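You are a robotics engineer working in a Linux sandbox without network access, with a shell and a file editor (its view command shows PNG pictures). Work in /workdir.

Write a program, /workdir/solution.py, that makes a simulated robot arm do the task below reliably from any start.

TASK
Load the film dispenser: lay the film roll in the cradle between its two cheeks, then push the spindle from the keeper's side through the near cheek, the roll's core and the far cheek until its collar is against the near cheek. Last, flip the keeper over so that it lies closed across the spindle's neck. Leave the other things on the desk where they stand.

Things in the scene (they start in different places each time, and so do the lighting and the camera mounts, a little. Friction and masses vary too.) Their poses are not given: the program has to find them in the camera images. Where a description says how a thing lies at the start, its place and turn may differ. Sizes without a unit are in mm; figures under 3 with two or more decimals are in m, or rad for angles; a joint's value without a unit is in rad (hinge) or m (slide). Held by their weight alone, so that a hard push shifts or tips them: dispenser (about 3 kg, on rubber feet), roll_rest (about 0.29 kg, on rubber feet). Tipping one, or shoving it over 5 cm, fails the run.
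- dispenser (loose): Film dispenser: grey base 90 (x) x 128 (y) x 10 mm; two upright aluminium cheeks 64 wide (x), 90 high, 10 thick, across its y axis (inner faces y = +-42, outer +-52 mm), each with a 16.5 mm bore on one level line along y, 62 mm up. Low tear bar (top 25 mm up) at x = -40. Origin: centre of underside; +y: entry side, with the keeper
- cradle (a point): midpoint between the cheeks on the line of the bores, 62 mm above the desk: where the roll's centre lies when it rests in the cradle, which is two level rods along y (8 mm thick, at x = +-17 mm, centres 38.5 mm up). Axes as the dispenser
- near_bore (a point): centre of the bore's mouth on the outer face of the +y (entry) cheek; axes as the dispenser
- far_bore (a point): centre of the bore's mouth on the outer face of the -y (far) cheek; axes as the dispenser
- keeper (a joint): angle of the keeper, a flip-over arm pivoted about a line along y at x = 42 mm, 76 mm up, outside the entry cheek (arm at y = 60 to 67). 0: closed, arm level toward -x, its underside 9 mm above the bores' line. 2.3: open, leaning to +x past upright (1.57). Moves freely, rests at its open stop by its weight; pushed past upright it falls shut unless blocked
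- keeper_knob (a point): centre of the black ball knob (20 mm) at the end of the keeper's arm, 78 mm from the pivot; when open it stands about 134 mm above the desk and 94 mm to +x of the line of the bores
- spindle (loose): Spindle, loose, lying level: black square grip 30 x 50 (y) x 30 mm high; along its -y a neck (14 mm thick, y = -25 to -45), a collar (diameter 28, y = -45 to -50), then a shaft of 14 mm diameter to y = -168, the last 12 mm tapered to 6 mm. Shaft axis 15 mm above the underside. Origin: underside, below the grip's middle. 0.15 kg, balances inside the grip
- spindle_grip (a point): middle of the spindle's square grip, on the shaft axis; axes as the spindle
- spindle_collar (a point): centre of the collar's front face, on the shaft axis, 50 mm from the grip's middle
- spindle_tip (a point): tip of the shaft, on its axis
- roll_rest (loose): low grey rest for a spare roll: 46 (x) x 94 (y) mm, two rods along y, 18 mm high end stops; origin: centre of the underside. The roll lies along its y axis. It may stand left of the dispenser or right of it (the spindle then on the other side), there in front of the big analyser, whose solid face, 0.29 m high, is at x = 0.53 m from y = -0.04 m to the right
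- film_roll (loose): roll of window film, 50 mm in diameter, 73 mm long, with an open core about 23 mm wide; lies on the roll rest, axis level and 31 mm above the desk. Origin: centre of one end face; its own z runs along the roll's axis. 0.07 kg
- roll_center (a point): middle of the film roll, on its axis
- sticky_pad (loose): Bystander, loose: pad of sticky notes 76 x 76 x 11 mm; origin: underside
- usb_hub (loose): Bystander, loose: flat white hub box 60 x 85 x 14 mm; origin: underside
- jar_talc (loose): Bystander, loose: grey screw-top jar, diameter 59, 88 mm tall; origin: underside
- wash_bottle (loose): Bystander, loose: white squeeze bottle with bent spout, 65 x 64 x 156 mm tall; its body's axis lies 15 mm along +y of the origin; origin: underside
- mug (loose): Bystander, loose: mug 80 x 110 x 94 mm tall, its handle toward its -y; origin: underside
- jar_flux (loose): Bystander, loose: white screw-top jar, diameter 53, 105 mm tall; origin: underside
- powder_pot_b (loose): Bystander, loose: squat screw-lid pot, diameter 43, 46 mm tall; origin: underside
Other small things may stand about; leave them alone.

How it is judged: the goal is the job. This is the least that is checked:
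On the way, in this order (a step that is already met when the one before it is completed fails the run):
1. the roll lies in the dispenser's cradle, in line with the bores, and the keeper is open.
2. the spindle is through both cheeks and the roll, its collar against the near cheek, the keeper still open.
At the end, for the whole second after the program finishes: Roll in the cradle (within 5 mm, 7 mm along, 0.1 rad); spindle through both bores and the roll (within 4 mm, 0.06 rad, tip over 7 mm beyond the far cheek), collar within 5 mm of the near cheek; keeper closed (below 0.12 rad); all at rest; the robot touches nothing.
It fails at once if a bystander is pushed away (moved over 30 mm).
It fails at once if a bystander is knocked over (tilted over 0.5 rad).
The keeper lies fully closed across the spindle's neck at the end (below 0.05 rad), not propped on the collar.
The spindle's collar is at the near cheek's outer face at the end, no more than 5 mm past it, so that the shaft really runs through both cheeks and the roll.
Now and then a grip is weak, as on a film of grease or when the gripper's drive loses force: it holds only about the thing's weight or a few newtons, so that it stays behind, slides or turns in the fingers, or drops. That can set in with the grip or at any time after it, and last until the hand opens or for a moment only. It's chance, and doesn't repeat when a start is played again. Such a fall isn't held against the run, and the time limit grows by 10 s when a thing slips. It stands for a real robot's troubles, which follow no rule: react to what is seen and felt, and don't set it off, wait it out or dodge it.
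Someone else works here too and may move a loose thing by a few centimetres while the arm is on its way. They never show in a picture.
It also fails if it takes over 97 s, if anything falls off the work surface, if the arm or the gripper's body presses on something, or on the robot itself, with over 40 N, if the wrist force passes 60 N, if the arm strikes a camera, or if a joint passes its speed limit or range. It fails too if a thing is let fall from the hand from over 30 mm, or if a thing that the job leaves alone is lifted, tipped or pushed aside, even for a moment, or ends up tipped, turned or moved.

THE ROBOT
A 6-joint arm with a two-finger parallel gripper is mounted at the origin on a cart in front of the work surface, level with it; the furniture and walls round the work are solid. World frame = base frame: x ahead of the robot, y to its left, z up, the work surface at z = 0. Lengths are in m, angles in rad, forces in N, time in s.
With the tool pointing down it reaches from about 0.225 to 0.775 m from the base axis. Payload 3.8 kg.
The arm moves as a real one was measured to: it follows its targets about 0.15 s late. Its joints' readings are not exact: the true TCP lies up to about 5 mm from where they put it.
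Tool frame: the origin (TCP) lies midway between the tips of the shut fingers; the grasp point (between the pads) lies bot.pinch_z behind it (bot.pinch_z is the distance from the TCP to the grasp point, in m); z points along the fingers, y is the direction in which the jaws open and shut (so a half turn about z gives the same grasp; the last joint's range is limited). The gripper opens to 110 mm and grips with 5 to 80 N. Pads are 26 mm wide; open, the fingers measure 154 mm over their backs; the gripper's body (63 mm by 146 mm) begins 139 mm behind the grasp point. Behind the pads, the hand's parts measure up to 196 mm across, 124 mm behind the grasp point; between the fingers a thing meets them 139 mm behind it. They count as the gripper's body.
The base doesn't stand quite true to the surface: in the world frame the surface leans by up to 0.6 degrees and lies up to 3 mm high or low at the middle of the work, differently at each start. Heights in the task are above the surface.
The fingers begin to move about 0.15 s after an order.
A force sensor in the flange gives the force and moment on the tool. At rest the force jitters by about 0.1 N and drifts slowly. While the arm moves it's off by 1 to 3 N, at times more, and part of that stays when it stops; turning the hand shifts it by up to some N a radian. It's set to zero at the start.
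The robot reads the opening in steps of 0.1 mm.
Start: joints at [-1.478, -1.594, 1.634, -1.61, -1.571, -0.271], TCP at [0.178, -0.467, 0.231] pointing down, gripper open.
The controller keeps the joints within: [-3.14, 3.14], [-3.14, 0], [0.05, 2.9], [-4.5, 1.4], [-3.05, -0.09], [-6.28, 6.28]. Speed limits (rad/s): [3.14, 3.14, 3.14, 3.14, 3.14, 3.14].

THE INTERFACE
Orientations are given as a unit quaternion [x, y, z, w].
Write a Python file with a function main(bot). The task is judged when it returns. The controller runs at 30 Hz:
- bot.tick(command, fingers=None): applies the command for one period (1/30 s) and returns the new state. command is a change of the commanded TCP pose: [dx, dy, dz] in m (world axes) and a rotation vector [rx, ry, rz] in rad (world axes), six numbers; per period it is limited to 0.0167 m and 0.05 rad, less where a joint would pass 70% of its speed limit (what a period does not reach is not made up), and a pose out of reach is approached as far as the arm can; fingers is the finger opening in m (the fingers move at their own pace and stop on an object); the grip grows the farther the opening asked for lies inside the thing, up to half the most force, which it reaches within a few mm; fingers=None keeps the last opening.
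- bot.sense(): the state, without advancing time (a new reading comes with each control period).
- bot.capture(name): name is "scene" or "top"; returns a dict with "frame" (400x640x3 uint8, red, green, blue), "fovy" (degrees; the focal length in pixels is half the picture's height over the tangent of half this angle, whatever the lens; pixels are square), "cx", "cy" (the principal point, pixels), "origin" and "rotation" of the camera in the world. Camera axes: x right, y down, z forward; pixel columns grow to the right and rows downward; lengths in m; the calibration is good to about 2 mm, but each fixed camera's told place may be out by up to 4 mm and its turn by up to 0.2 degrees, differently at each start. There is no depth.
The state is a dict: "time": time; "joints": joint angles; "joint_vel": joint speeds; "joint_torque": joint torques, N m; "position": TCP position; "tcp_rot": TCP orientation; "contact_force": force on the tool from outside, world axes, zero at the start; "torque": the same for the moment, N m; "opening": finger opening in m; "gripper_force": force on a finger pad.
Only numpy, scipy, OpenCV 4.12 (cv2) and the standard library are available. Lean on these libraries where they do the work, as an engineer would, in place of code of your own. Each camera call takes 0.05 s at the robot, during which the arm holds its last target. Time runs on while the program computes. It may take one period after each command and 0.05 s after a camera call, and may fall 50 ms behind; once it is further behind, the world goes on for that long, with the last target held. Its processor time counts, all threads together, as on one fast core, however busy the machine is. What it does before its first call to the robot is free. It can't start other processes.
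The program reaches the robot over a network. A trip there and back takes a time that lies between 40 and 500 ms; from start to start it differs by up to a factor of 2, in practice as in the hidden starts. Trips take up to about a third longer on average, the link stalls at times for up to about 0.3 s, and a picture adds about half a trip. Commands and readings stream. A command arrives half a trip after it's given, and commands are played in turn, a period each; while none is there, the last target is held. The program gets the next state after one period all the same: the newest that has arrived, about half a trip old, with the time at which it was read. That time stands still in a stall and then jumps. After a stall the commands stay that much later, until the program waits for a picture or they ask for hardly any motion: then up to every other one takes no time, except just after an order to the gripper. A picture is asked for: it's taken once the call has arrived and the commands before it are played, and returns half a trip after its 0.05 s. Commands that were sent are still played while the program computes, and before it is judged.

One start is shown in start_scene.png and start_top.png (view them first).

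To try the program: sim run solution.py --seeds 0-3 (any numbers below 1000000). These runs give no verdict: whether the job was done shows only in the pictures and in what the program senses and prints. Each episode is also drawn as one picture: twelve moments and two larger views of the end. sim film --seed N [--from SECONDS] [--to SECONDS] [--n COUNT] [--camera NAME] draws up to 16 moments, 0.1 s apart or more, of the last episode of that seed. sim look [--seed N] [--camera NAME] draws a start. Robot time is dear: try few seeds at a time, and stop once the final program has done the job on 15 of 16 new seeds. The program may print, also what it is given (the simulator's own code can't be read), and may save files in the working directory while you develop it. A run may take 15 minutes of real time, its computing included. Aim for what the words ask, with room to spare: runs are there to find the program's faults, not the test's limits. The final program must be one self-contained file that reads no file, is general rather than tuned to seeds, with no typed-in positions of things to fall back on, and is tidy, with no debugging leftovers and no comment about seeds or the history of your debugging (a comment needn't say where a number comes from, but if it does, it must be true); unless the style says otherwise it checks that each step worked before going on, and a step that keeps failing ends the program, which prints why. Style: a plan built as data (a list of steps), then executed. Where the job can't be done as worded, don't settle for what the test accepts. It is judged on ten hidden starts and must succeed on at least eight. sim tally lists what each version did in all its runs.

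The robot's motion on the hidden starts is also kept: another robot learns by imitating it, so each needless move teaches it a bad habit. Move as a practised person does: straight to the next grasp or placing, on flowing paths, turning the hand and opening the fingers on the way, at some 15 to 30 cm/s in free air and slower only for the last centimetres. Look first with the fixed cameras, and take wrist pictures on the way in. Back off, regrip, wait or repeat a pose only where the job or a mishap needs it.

View /workdir/start_scene.png

View /workdir/start_top.png

```bash
cd /workdir; ls -la; sim --help; sim run --help; sim look --help; sim film --help; nproc; python3 -V
```

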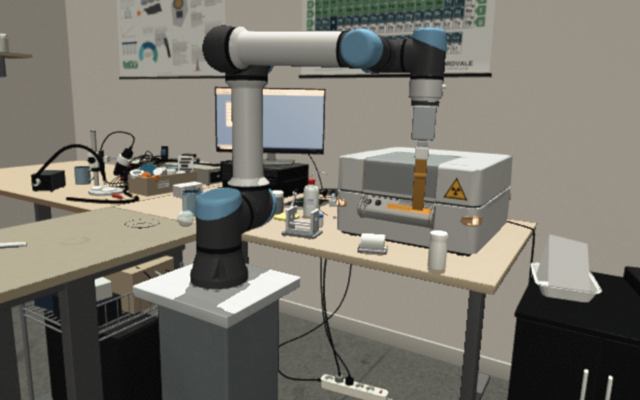

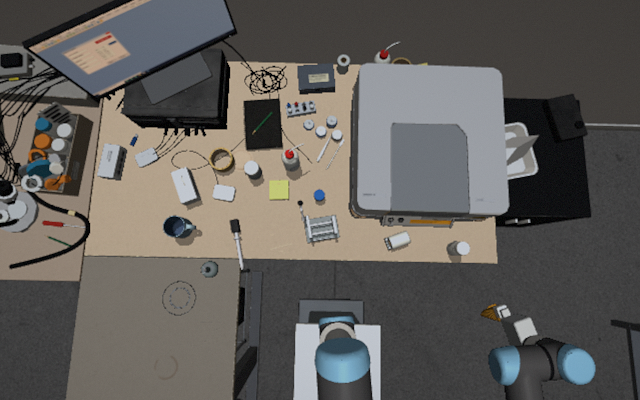

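```text
total 728
drwxr-xr-x  3 agent agent   4096 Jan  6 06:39 .
drwxr-xr-x 23 root  root    4096 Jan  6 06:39 ..
drwxr-xr-x  2 agent agent   4096 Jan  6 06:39 pics
-rw-r--r--  1 agent agent 347981 Jan  1  1970 start_scene.png
-rw-r--r--  1 agent agent 382530 Jan  1  1970 start_top.png
usage: sim [-h] {run,look,film,tally} ...

positional arguments:
  {run,look,film,tally}

options:
  -h, --help            show this help message and exit
usage: sim run [-h] [--seeds SEEDS] [--film] program

positional arguments:
  program

options:
  -h, --help     show this help message and exit
  --seeds SEEDS
  --film
usage: sim look [-h] [--seed SEED] [--camera CAMERA]

options:
  -h, --help       show this help message and exit
  --seed SEED
  --camera CAMERA
usage: sim film [-h] [--seed SEED] [--from START] [--to STOP] [--n N]
                [--camera CAMERA]

options:
  -h, --help       show this help message and exit
  --seed SEED
  --from START
  --to STOP
  --n N
  --camera CAMERA
4
Python 3.13.15
```

```bash
cd /workdir; ls pics; for s in 1 2; do sim look --seed $s; done; sim look --seed 1 --camera top; sim look --seed 1 --camera wrist; ls -la pics; python3 -c "import cv2,scipy,numpy;print(cv2.__version__,scipy.__version__,numpy.__version__)"; pip list 2>/dev/null
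python3 -c "
import cv2
a=cv2.imread('start_top.png');b=cv2.imread('start_scene.png')
cv2.imwrite('/tmp/a.png',cv2.resize(a[170:290,210:430],None,fx=6,fy=6,interpolation=cv2.INTER_CUBIC))
cv2.imwrite('/tmp/b.png',cv2.resize(b[170:290,230:450],None,fx=6,fy=6,interpolation=cv2.INTER_CUBIC))"
```

View /tmp/a.png

View /tmp/b.png

```text
picture: /workdir/pics/look_1.png
picture: /workdir/pics/look_2.png
picture: /workdir/pics/look_3.png
total 1052
drwxr-xr-x 2 agent agent   4096 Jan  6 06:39 .
drwxr-xr-x 3 agent agent   4096 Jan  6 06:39 ..
-rw-r--r-- 1 agent agent 340443 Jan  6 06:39 look_1.png
-rw-r--r-- 1 agent agent 341940 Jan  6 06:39 look_2.png
-rw-r--r-- 1 agent agent 378678 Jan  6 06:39 look_3.png
4.12.0 1.16.1 2.3.5
refused: cameras: scene, top
```

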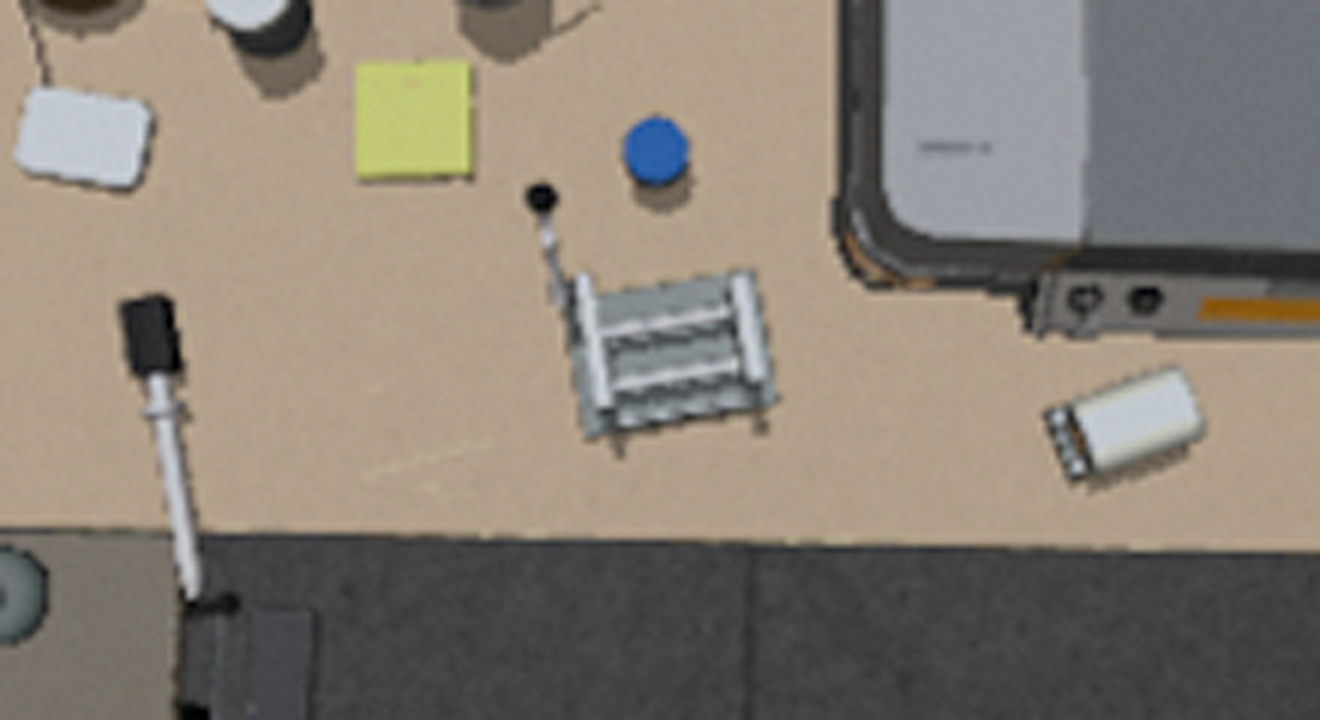

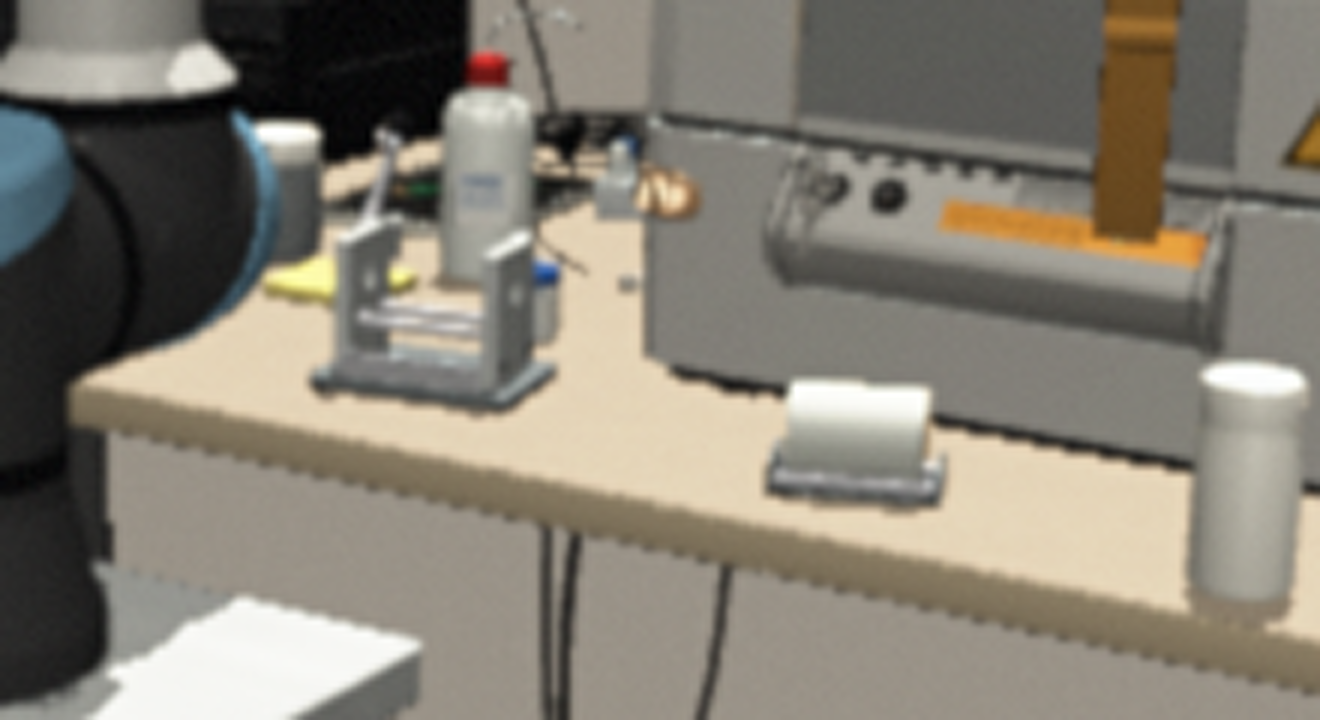

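```bash
cd /workdir; mkdir -p dev data; cat > dev/grab.py <<'E'
import numpy as np, pickle, time, os
def main(bot):
    s=bot.sense(); print({k:np.round(v,4) for k,v in s.items()}, bot.pinch_z, [a for a in dir(bot) if not a.startswith('_')])
    out=[]
    for n in ['top','scene','top','scene']:
        c=bot.capture(n); out.append((n,c)); print(n,bot.sense()['time'])
    for n,c in out[:2]: print(n,{k:np.round(v,4).tolist() for k,v in c.items() if k!='frame'})
    k=len(os.listdir('/workdir/data'))
    pickle.dump(out,open('/workdir/data/g_%d_%d.pkl'%(k,os.getpid()),'wb'))
E
time sim run dev/grab.py --seeds 0-1; ls data pics
```

```text
seed 0: ran (2.51 s)
  peaks (forces smoothed over 0.04 s; joint_speed as a share of its limit): {'wrist_N': 0.04, 'joint_speed': 0.0}
  printed:
    {'time': np.float64(0.0), 'joints': array([-1.4783, -1.5943,  1.6338, -1.6103, -1.5708, -0.2713]), 'joint_vel': array([ 0.0004, -0.0004, -0.001 , -0.0007, -0.0007, -0.0002]), 'joint_torque': array([-8.98000e-02, -2.31998e+01, -2.45733e+01, -2.82220e+00,
           -1.04000e-02,  2.60000e-03]), 'position': array([ 0.1779, -0.4673,  0.2311]), 'tcp_rot': array([ 0.5675,  0.8234,  0.    , -0.    ]), 'contact_force': array([0., 0., 0.]), 'torque': array([-0.0001, -0.0011,  0.0007]), 'gripper_force': np.float64(0.0), 'opening': np.float64(0.1106)} 0.0189 ['PlanningError', 'capture', 'pinch_z', 'sense', 'tick']
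    top 0.2083
    scene 0.5333
    top 0.8167
    scene 1.1167
    top {'fovy': 57.7845, 'cx': 322.8759, 'cy': 197.1258, 'origin': [0.3995, 0.0921, 1.4069], 'rotation': [0.7062, -0.7035, 0.0554, -0.0579]}
    scene {'fovy': 45.3594, 'cx': 312.5811, 'cy': 194.3806, 'origin': [-0.8977, -0.835, 0.4538], 'rotation': [0.6667, -0.3916, 0.3013, -0.558]}
seed 1: ran (2.5 s)
  peaks (forces smoothed over 0.04 s; joint_speed as a share of its limit): {'wrist_N': 0.03, 'joint_speed': 0.0}
  printed:
    {'time': np.float64(0.0), 'joints': array([-1.4783, -1.5943,  1.6338, -1.6103, -1.5708, -0.2713]), 'joint_vel': array([-0.    ,  0.0003, -0.0017,  0.0004,  0.0012,  0.001 ]), 'joint_torque': array([ 2.03000e-01, -2.34381e+01, -2.45498e+01, -2.80720e+00,
            1.93000e-02,  6.10000e-03]), 'position': array([ 0.1779, -0.4673,  0.2311]), 'tcp_rot': array([ 0.5675,  0.8234, -0.    ,  0.    ]), 'contact_force': array([0., 0., 0.]), 'torque': array([0.0131, 0.0087, 0.0049]), 'gripper_force': np.float64(0.0), 'opening': np.float64(0.1106)} 0.0189 ['PlanningError', 'capture', 'pinch_z', 'sense', 'tick']
    top 0.2333
    scene 0.5
    top 0.7833
    scene 1.0833
    top {'fovy': 57.7845, 'cx': 322.8759, 'cy': 197.1258, 'origin': [0.4131, 0.0893, 1.4027], 'rotation': [-0.699, 0.7123, -0.0477, 0.0425]}
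    scene {'fovy': 45.3594, 'cx': 312.5811, 'cy': 194.3806, 'origin': [-0.8786, -0.8144, 0.4732], 'rotation': [0.6755, -0.3839, 0.3068, -0.5497]}
2 run
data:
g_0_944.pkl
g_1_943.pkl

pics:
look_1.png
look_2.png
look_3.png

real	0m5.512s
user	0m0.023s
sys	0m0.008s
```

```bash
cd /workdir; sed -i '/print/d' dev/grab.py; sed -i "s/        c=bot.capture(n); out.*//" dev/grab.py; cat > dev/grab.py <<'E'
import pickle, os
def main(bot):
    out=[(n,bot.capture(n)) for n in ['top','scene','top']]
    k=len(os.listdir('/workdir/data'))
    pickle.dump(out,open('/workdir/data/g_%02d_%d.pkl'%(k,os.getpid()),'wb'))
    print(k,os.getpid())
E
sim run dev/grab.py --seeds 2-15 | grep -v peaks | tr '\n' ' '; ls data
```

```text
seed 2: ran (2.18 s)   printed:     2 986 seed 3: ran (1.95 s)   printed:     3 989 seed 4: ran (1.88 s)   printed:     4 987 seed 5: ran (2.35 s)   printed:     5 988 seed 6: ran (1.89 s)   printed:     6 1019 seed 7: ran (2.23 s)   printed:     7 1022 seed 8: ran (2.03 s)   printed:     9 1025 seed 9: ran (2.17 s)   printed:     8 1033 seed 10: ran (2.15 s)   printed:     10 1051 seed 11: ran (2.23 s)   printed:     11 1054 seed 12: ran (1.98 s)   printed:     12 1062 seed 13: ran (2.23 s)   printed:     13 1065 seed 14: ran (1.97 s)   printed:     14 1083 seed 15: ran (2.13 s)   printed:     15 1086 14 run g_02_986.pkl
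g_03_989.pkl
g_04_987.pkl
g_05_988.pkl
g_06_1019.pkl
g_07_1022.pkl
g_08_1033.pkl
g_09_1025.pkl
g_0_944.pkl
g_10_1051.pkl
g_11_1054.pkl
g_12_1062.pkl
g_13_1065.pkl
g_14_1083.pkl
g_15_1086.pkl
g_1_943.pkl
```

```bash
cd /workdir/data; mv g_0_944.pkl s0.pkl; mv g_1_943.pkl s1.pkl; mv g_08_1033.pkl s9.pkl; mv g_09_1025.pkl s8.pkl; for f in g_*; do k=$(echo $f|cut -d_ -f2); mv $f s$((10#$k)).pkl; done; cd ..
cat > dev/mont.py <<'E'
import pickle,cv2,numpy as np
T=[];S=[]
for k in range(16):
    d=pickle.load(open(f'data/s{k}.pkl','rb'))
    T.append(cv2.resize(d[0][1]['frame'][140:300,150:490,::-1],None,fx=2.4,fy=2.4,interpolation=cv2.INTER_CUBIC))
    S.append(cv2.resize(d[1][1]['frame'][160:300,150:490,::-1],None,fx=2.4,fy=2.4,interpolation=cv2.INTER_CUBIC))
for n,L in (('T',T),('S',S)):
  for j in range(2):
    cv2.imwrite(f'/tmp/{n}{j}.png',np.vstack([np.hstack(L[j*8+i*2:j*8+i*2+2]) for i in range(4)]))
E
python3 dev/mont.py
```

View /tmp/T0.png

View /tmp/T1.png

View /tmp/S0.png

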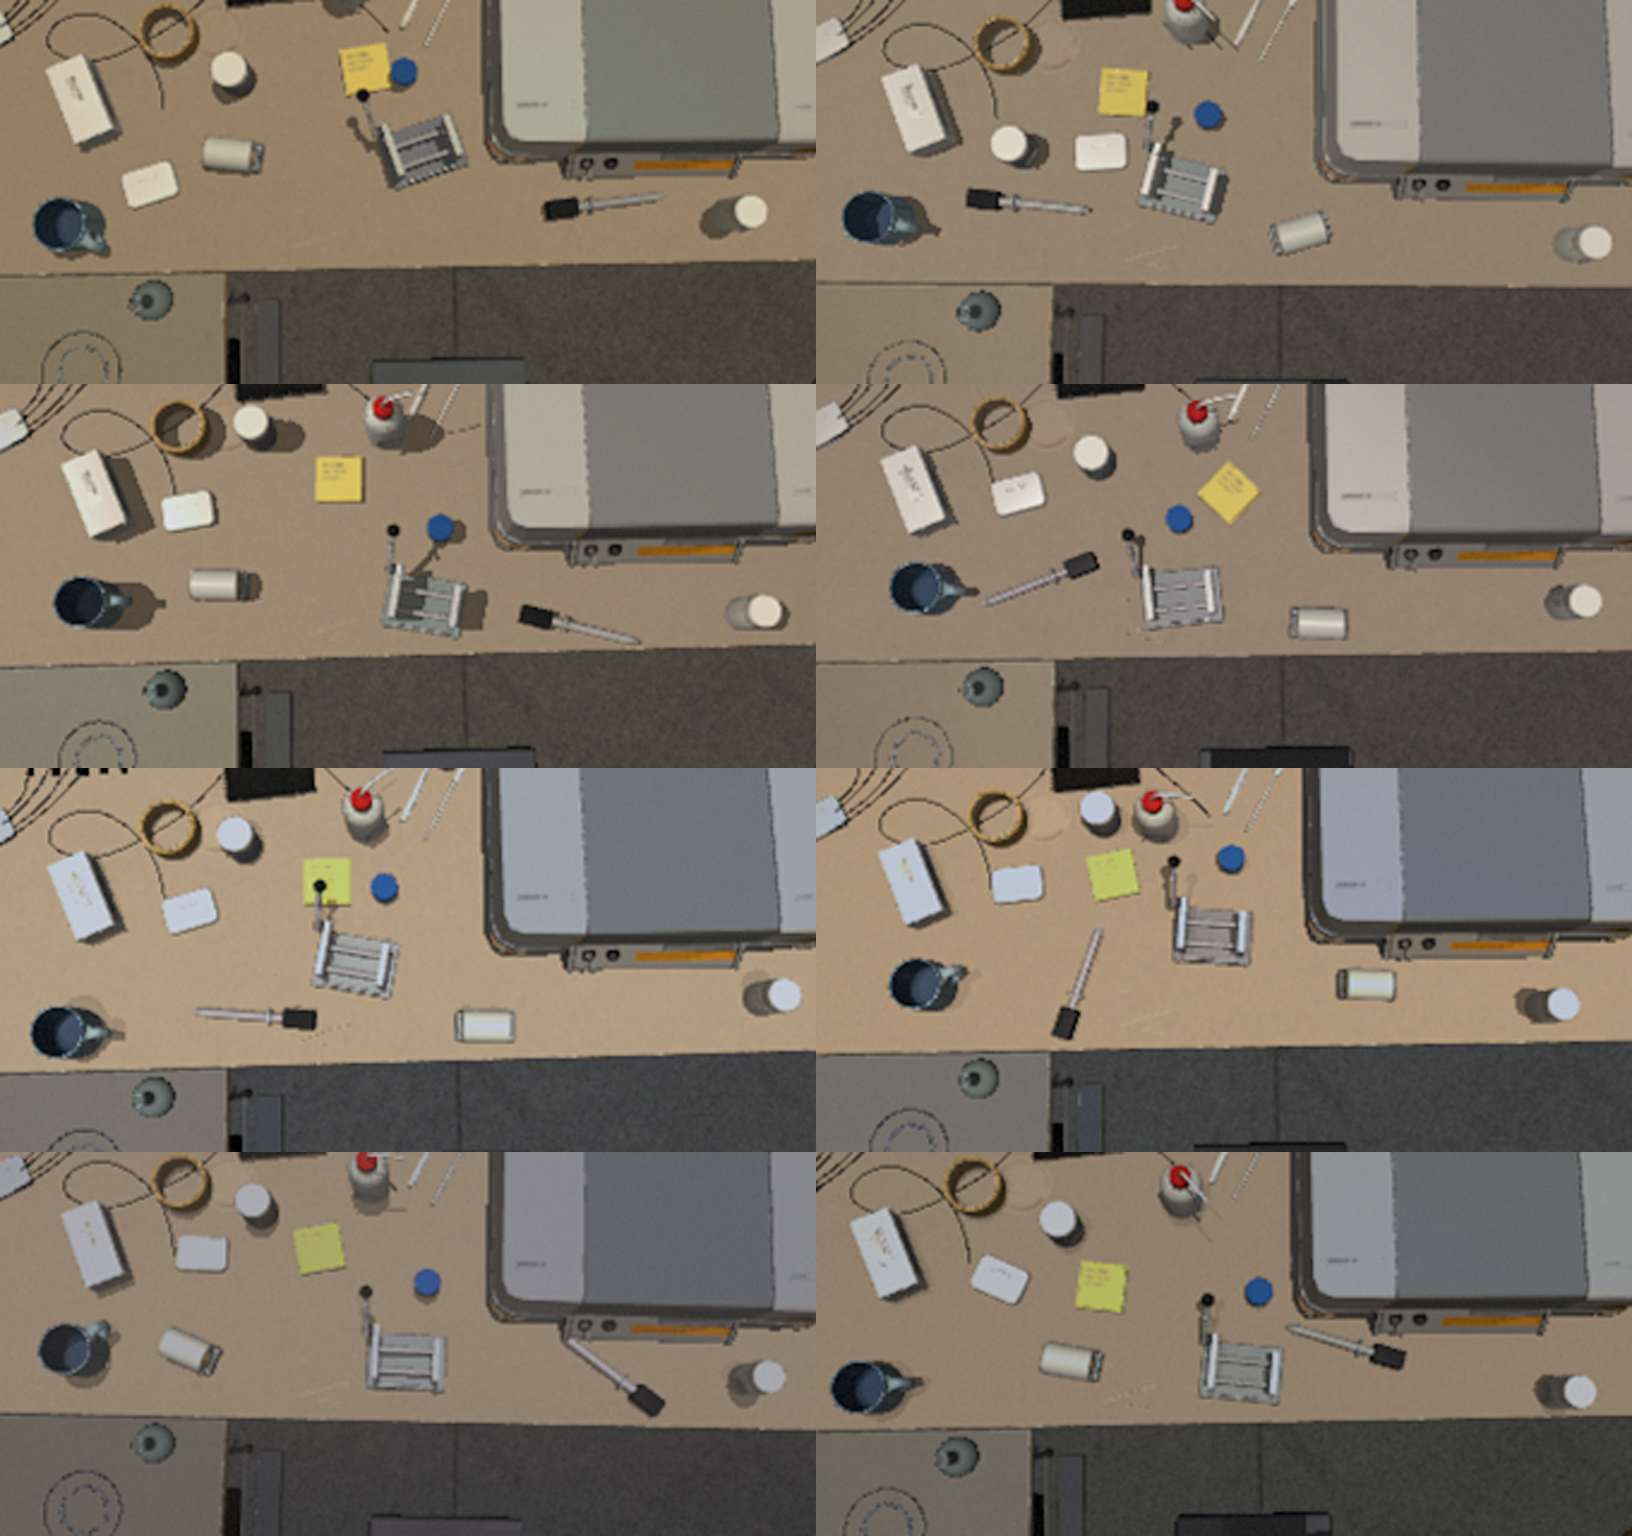

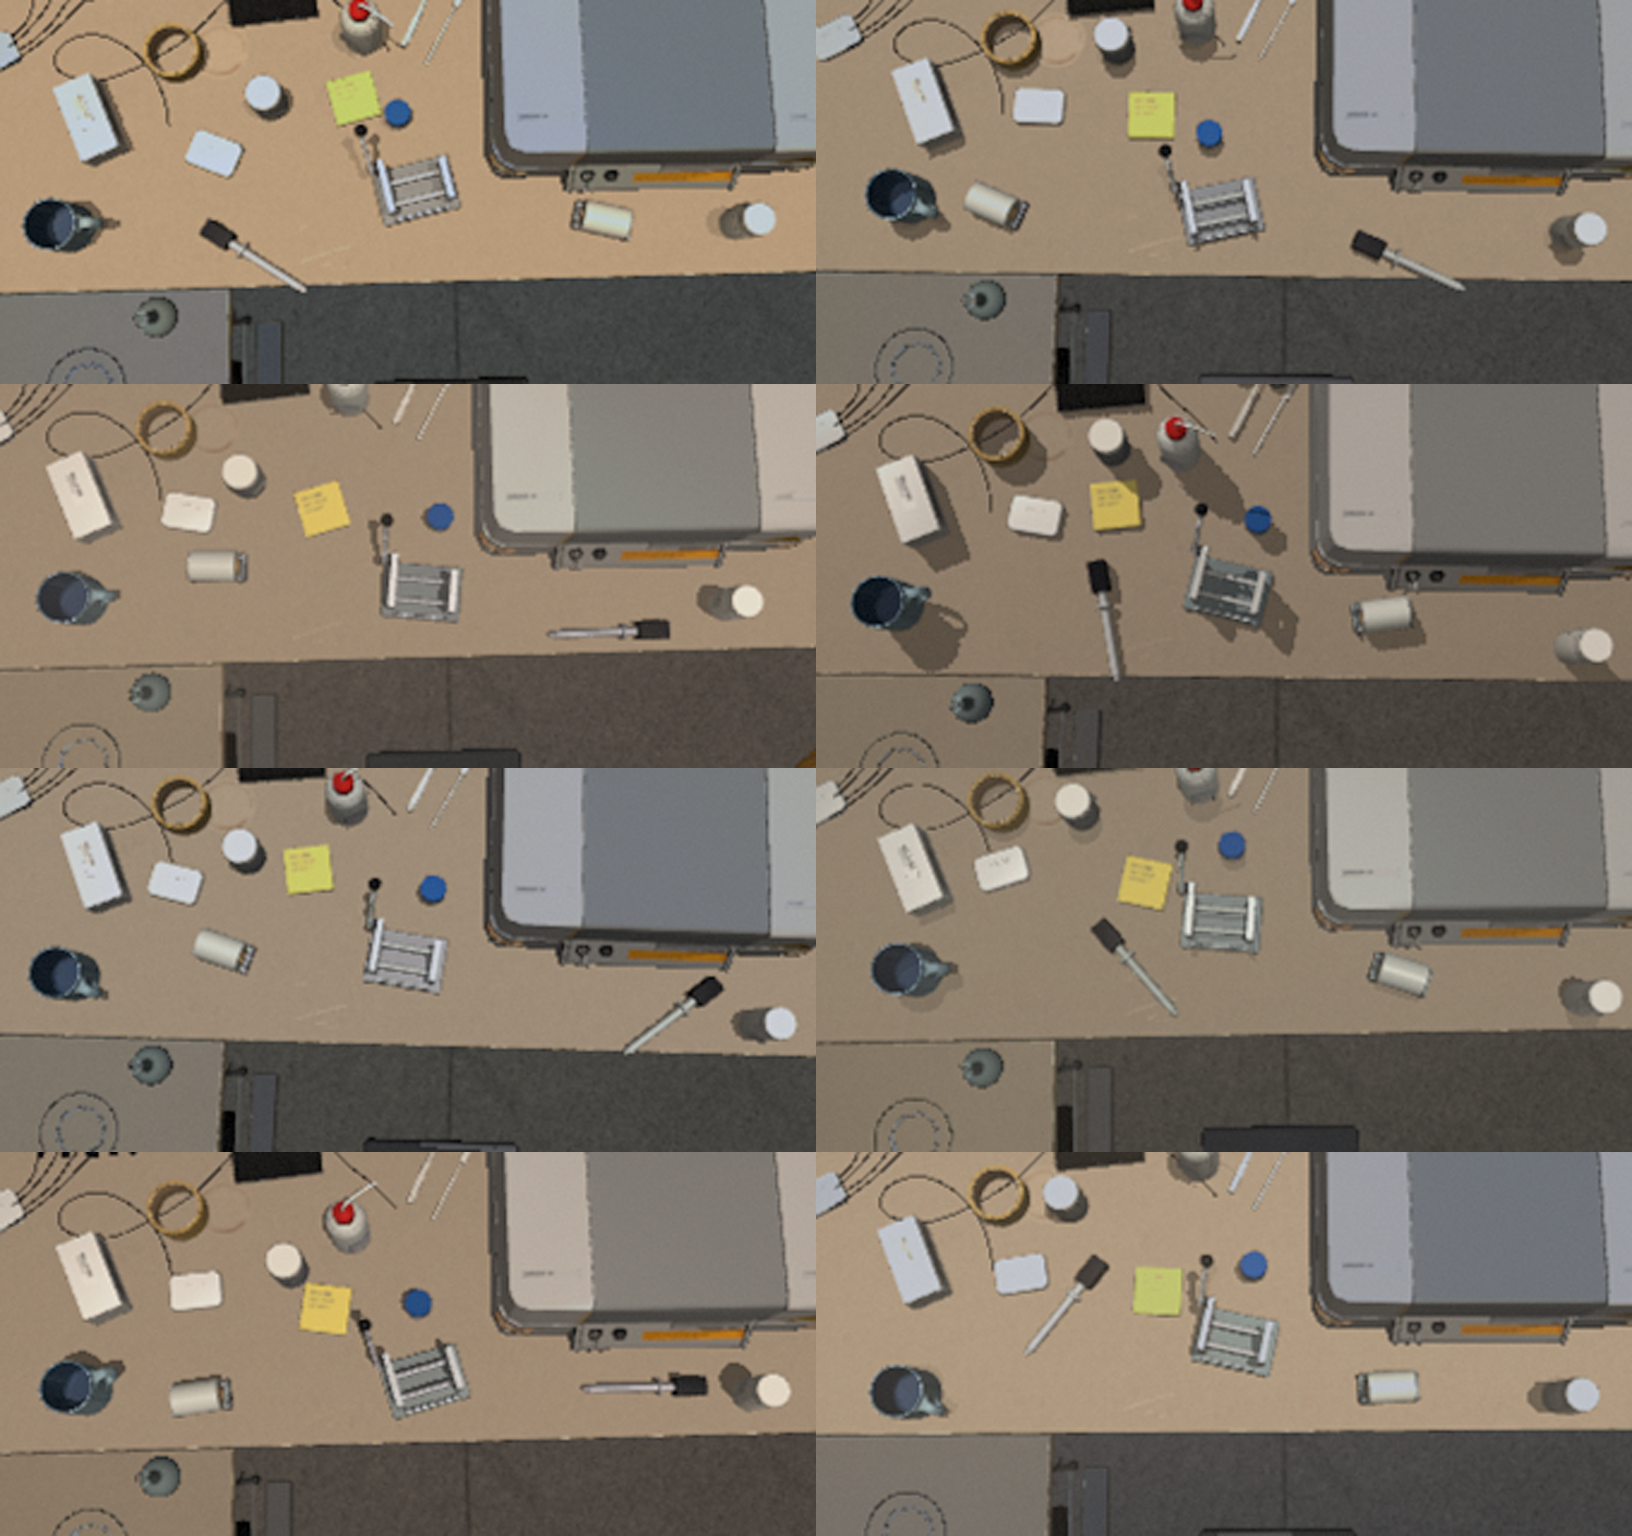

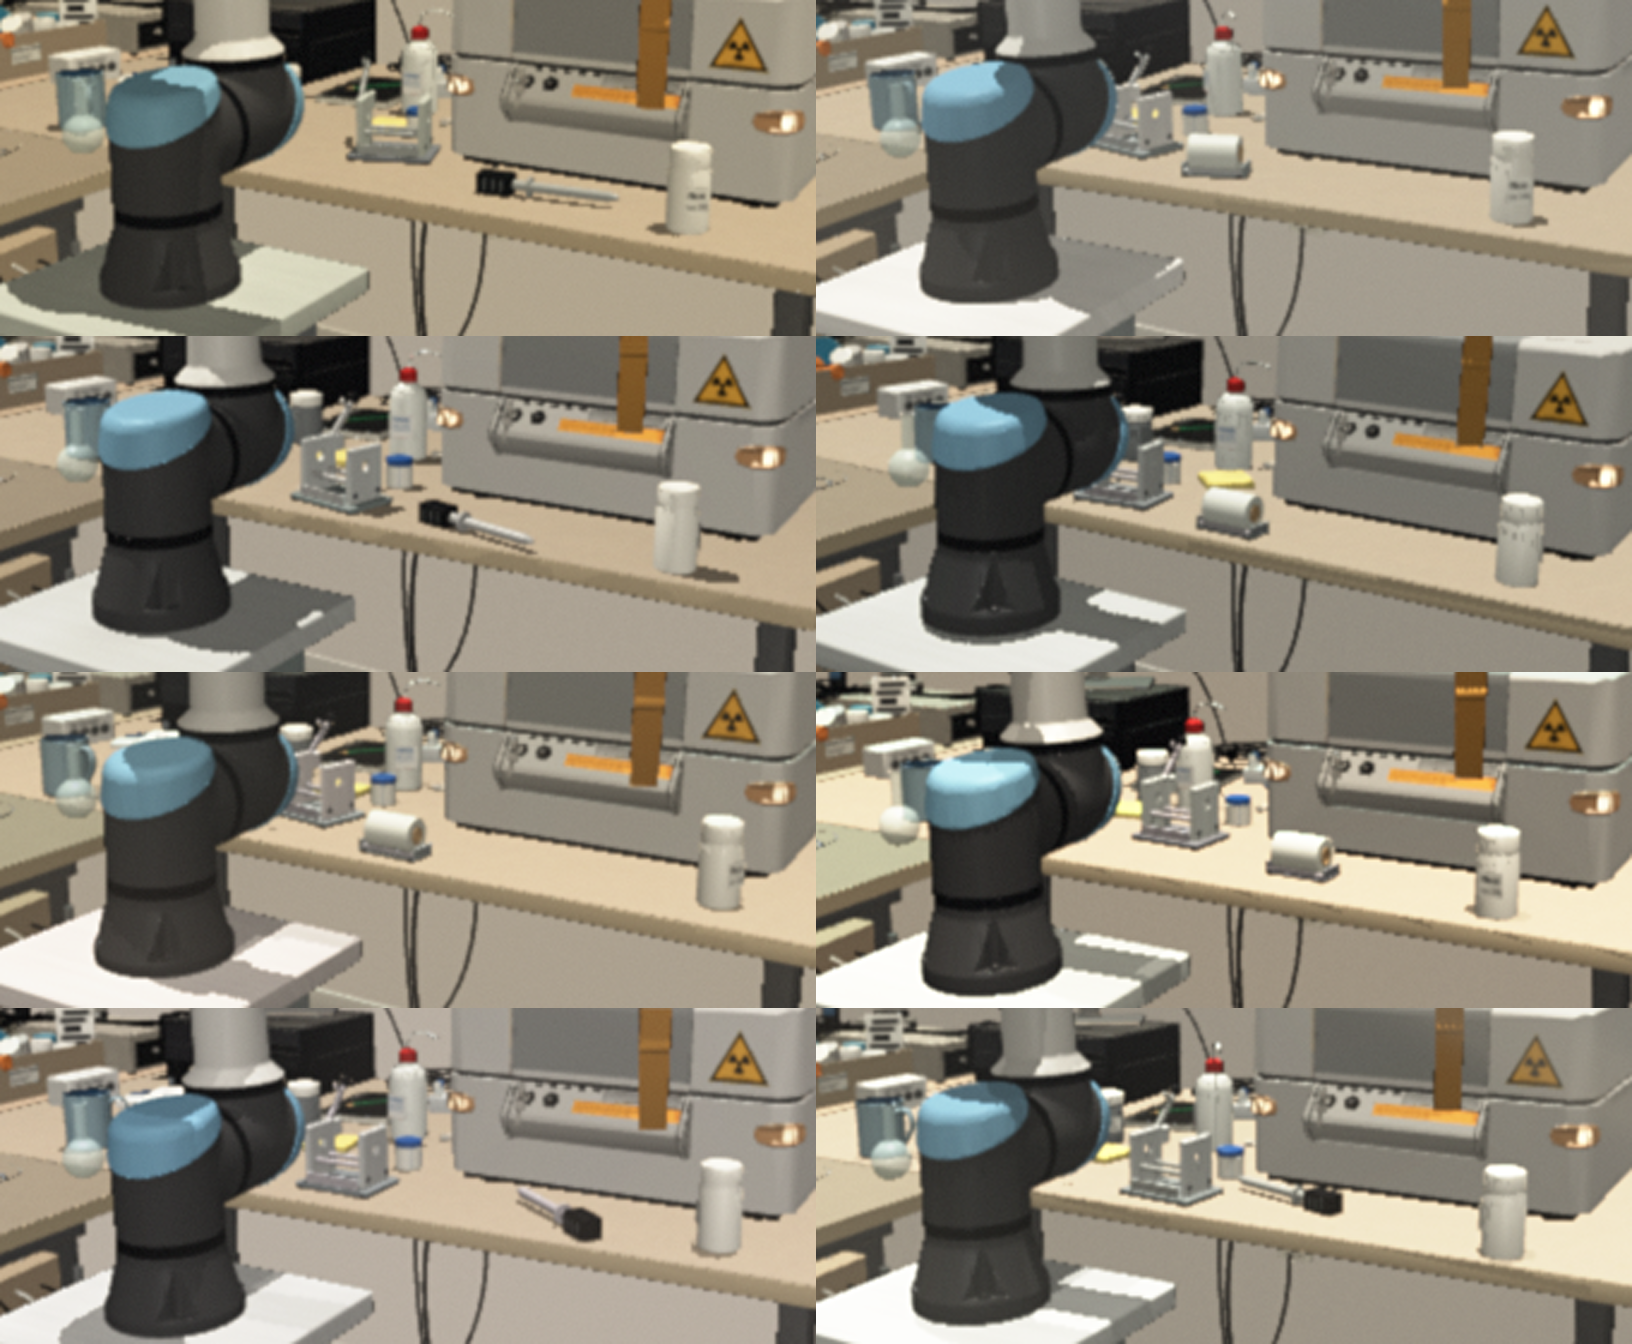

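```bash
cd /workdir; cat > dev/rect.py <<'E'
import pickle,cv2,numpy as np
from scipy.spatial.transform import Rotation as R
def proj(c,P):
    f=200/np.tan(np.radians(c['fovy'])/2); q=(P-np.array(c['origin']))@R.from_quat(c['rotation']).as_matrix()
    return q[...,:2]/q[...,2:]*f+[c['cx'],c['cy']]
ims=[]
for k in (0,7,12,8):
    c=pickle.load(open(f'data/s{k}.pkl','rb'))[0][1]
    X,Y=np.meshgrid(np.arange(.70,.25,-.001),np.arange(.75,-.55,-.001),indexing='ij')
    uv=proj(c,np.stack([X,Y,X*0+.02],-1)).astype('f4')
    im=cv2.remap(c['frame'],uv[...,0],uv[...,1],cv2.INTER_CUBIC)[...,::-1].copy()
    for x in np.arange(.3,.7,.1): cv2.line(im,(0,int((.7-x)*1000)),(1300,int((.7-x)*1000)),(0,255,0),1); cv2.putText(im,'%.1f'%x,(0,int((.7-x)*1000)),0,.5,(0,0,255))
    for y in np.arange(-.5,.71,.1): cv2.line(im,(int((.75-y)*1000),0),(int((.75-y)*1000),450),(0,255,0),1); cv2.putText(im,'%.1f'%y,(int((.75-y)*1000),20),0,.5,(0,0,255))
    ims.append(im)
cv2.imwrite('/tmp/a.png',np.vstack(ims))
ims=[]
for k in (0,2,5,6,11,15):
    d=pickle.load(open(f'data/s{k}.pkl','rb'));c=d[0][1]
    print(np.std(d[0][1]['frame'].astype(float)-d[2][1]['frame'])/1.414, c['origin'],np.array(d[2][1]['origin'])-c['origin'])
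    u,v=proj(c,np.array([.47,.1,.05])).astype(int)
    ims.append(cv2.resize(c['frame'][v-35:v+35,u-35:u+35,::-1],None,fx=8,fy=8,interpolation=cv2.INTER_NEAREST))
cv2.imwrite('/tmp/b.png',np.vstack([np.hstack(ims[:3]),np.hstack(ims[3:])]))
E
python3 dev/rect.py
```

View /tmp/a.png

View /tmp/b.png

```text
1.3432164346092887 [0.4131171  0.08926731 1.40266611] [0. 0. 0.]
1.3516700292435215 [0.38351561 0.07202816 1.42683171] [0. 0. 0.]
1.378931988200427 [0.3773461  0.07527564 1.42726838] [0. 0. 0.]
1.357448048149328 [0.39593396 0.06583428 1.43144062] [0. 0. 0.]
1.366512904469055 [0.37365452 0.09068568 1.3947338 ] [0. 0. 0.]
1.2639902275501598 [0.37698706 0.06151744 1.39390189] [0. 0. 0.]
```

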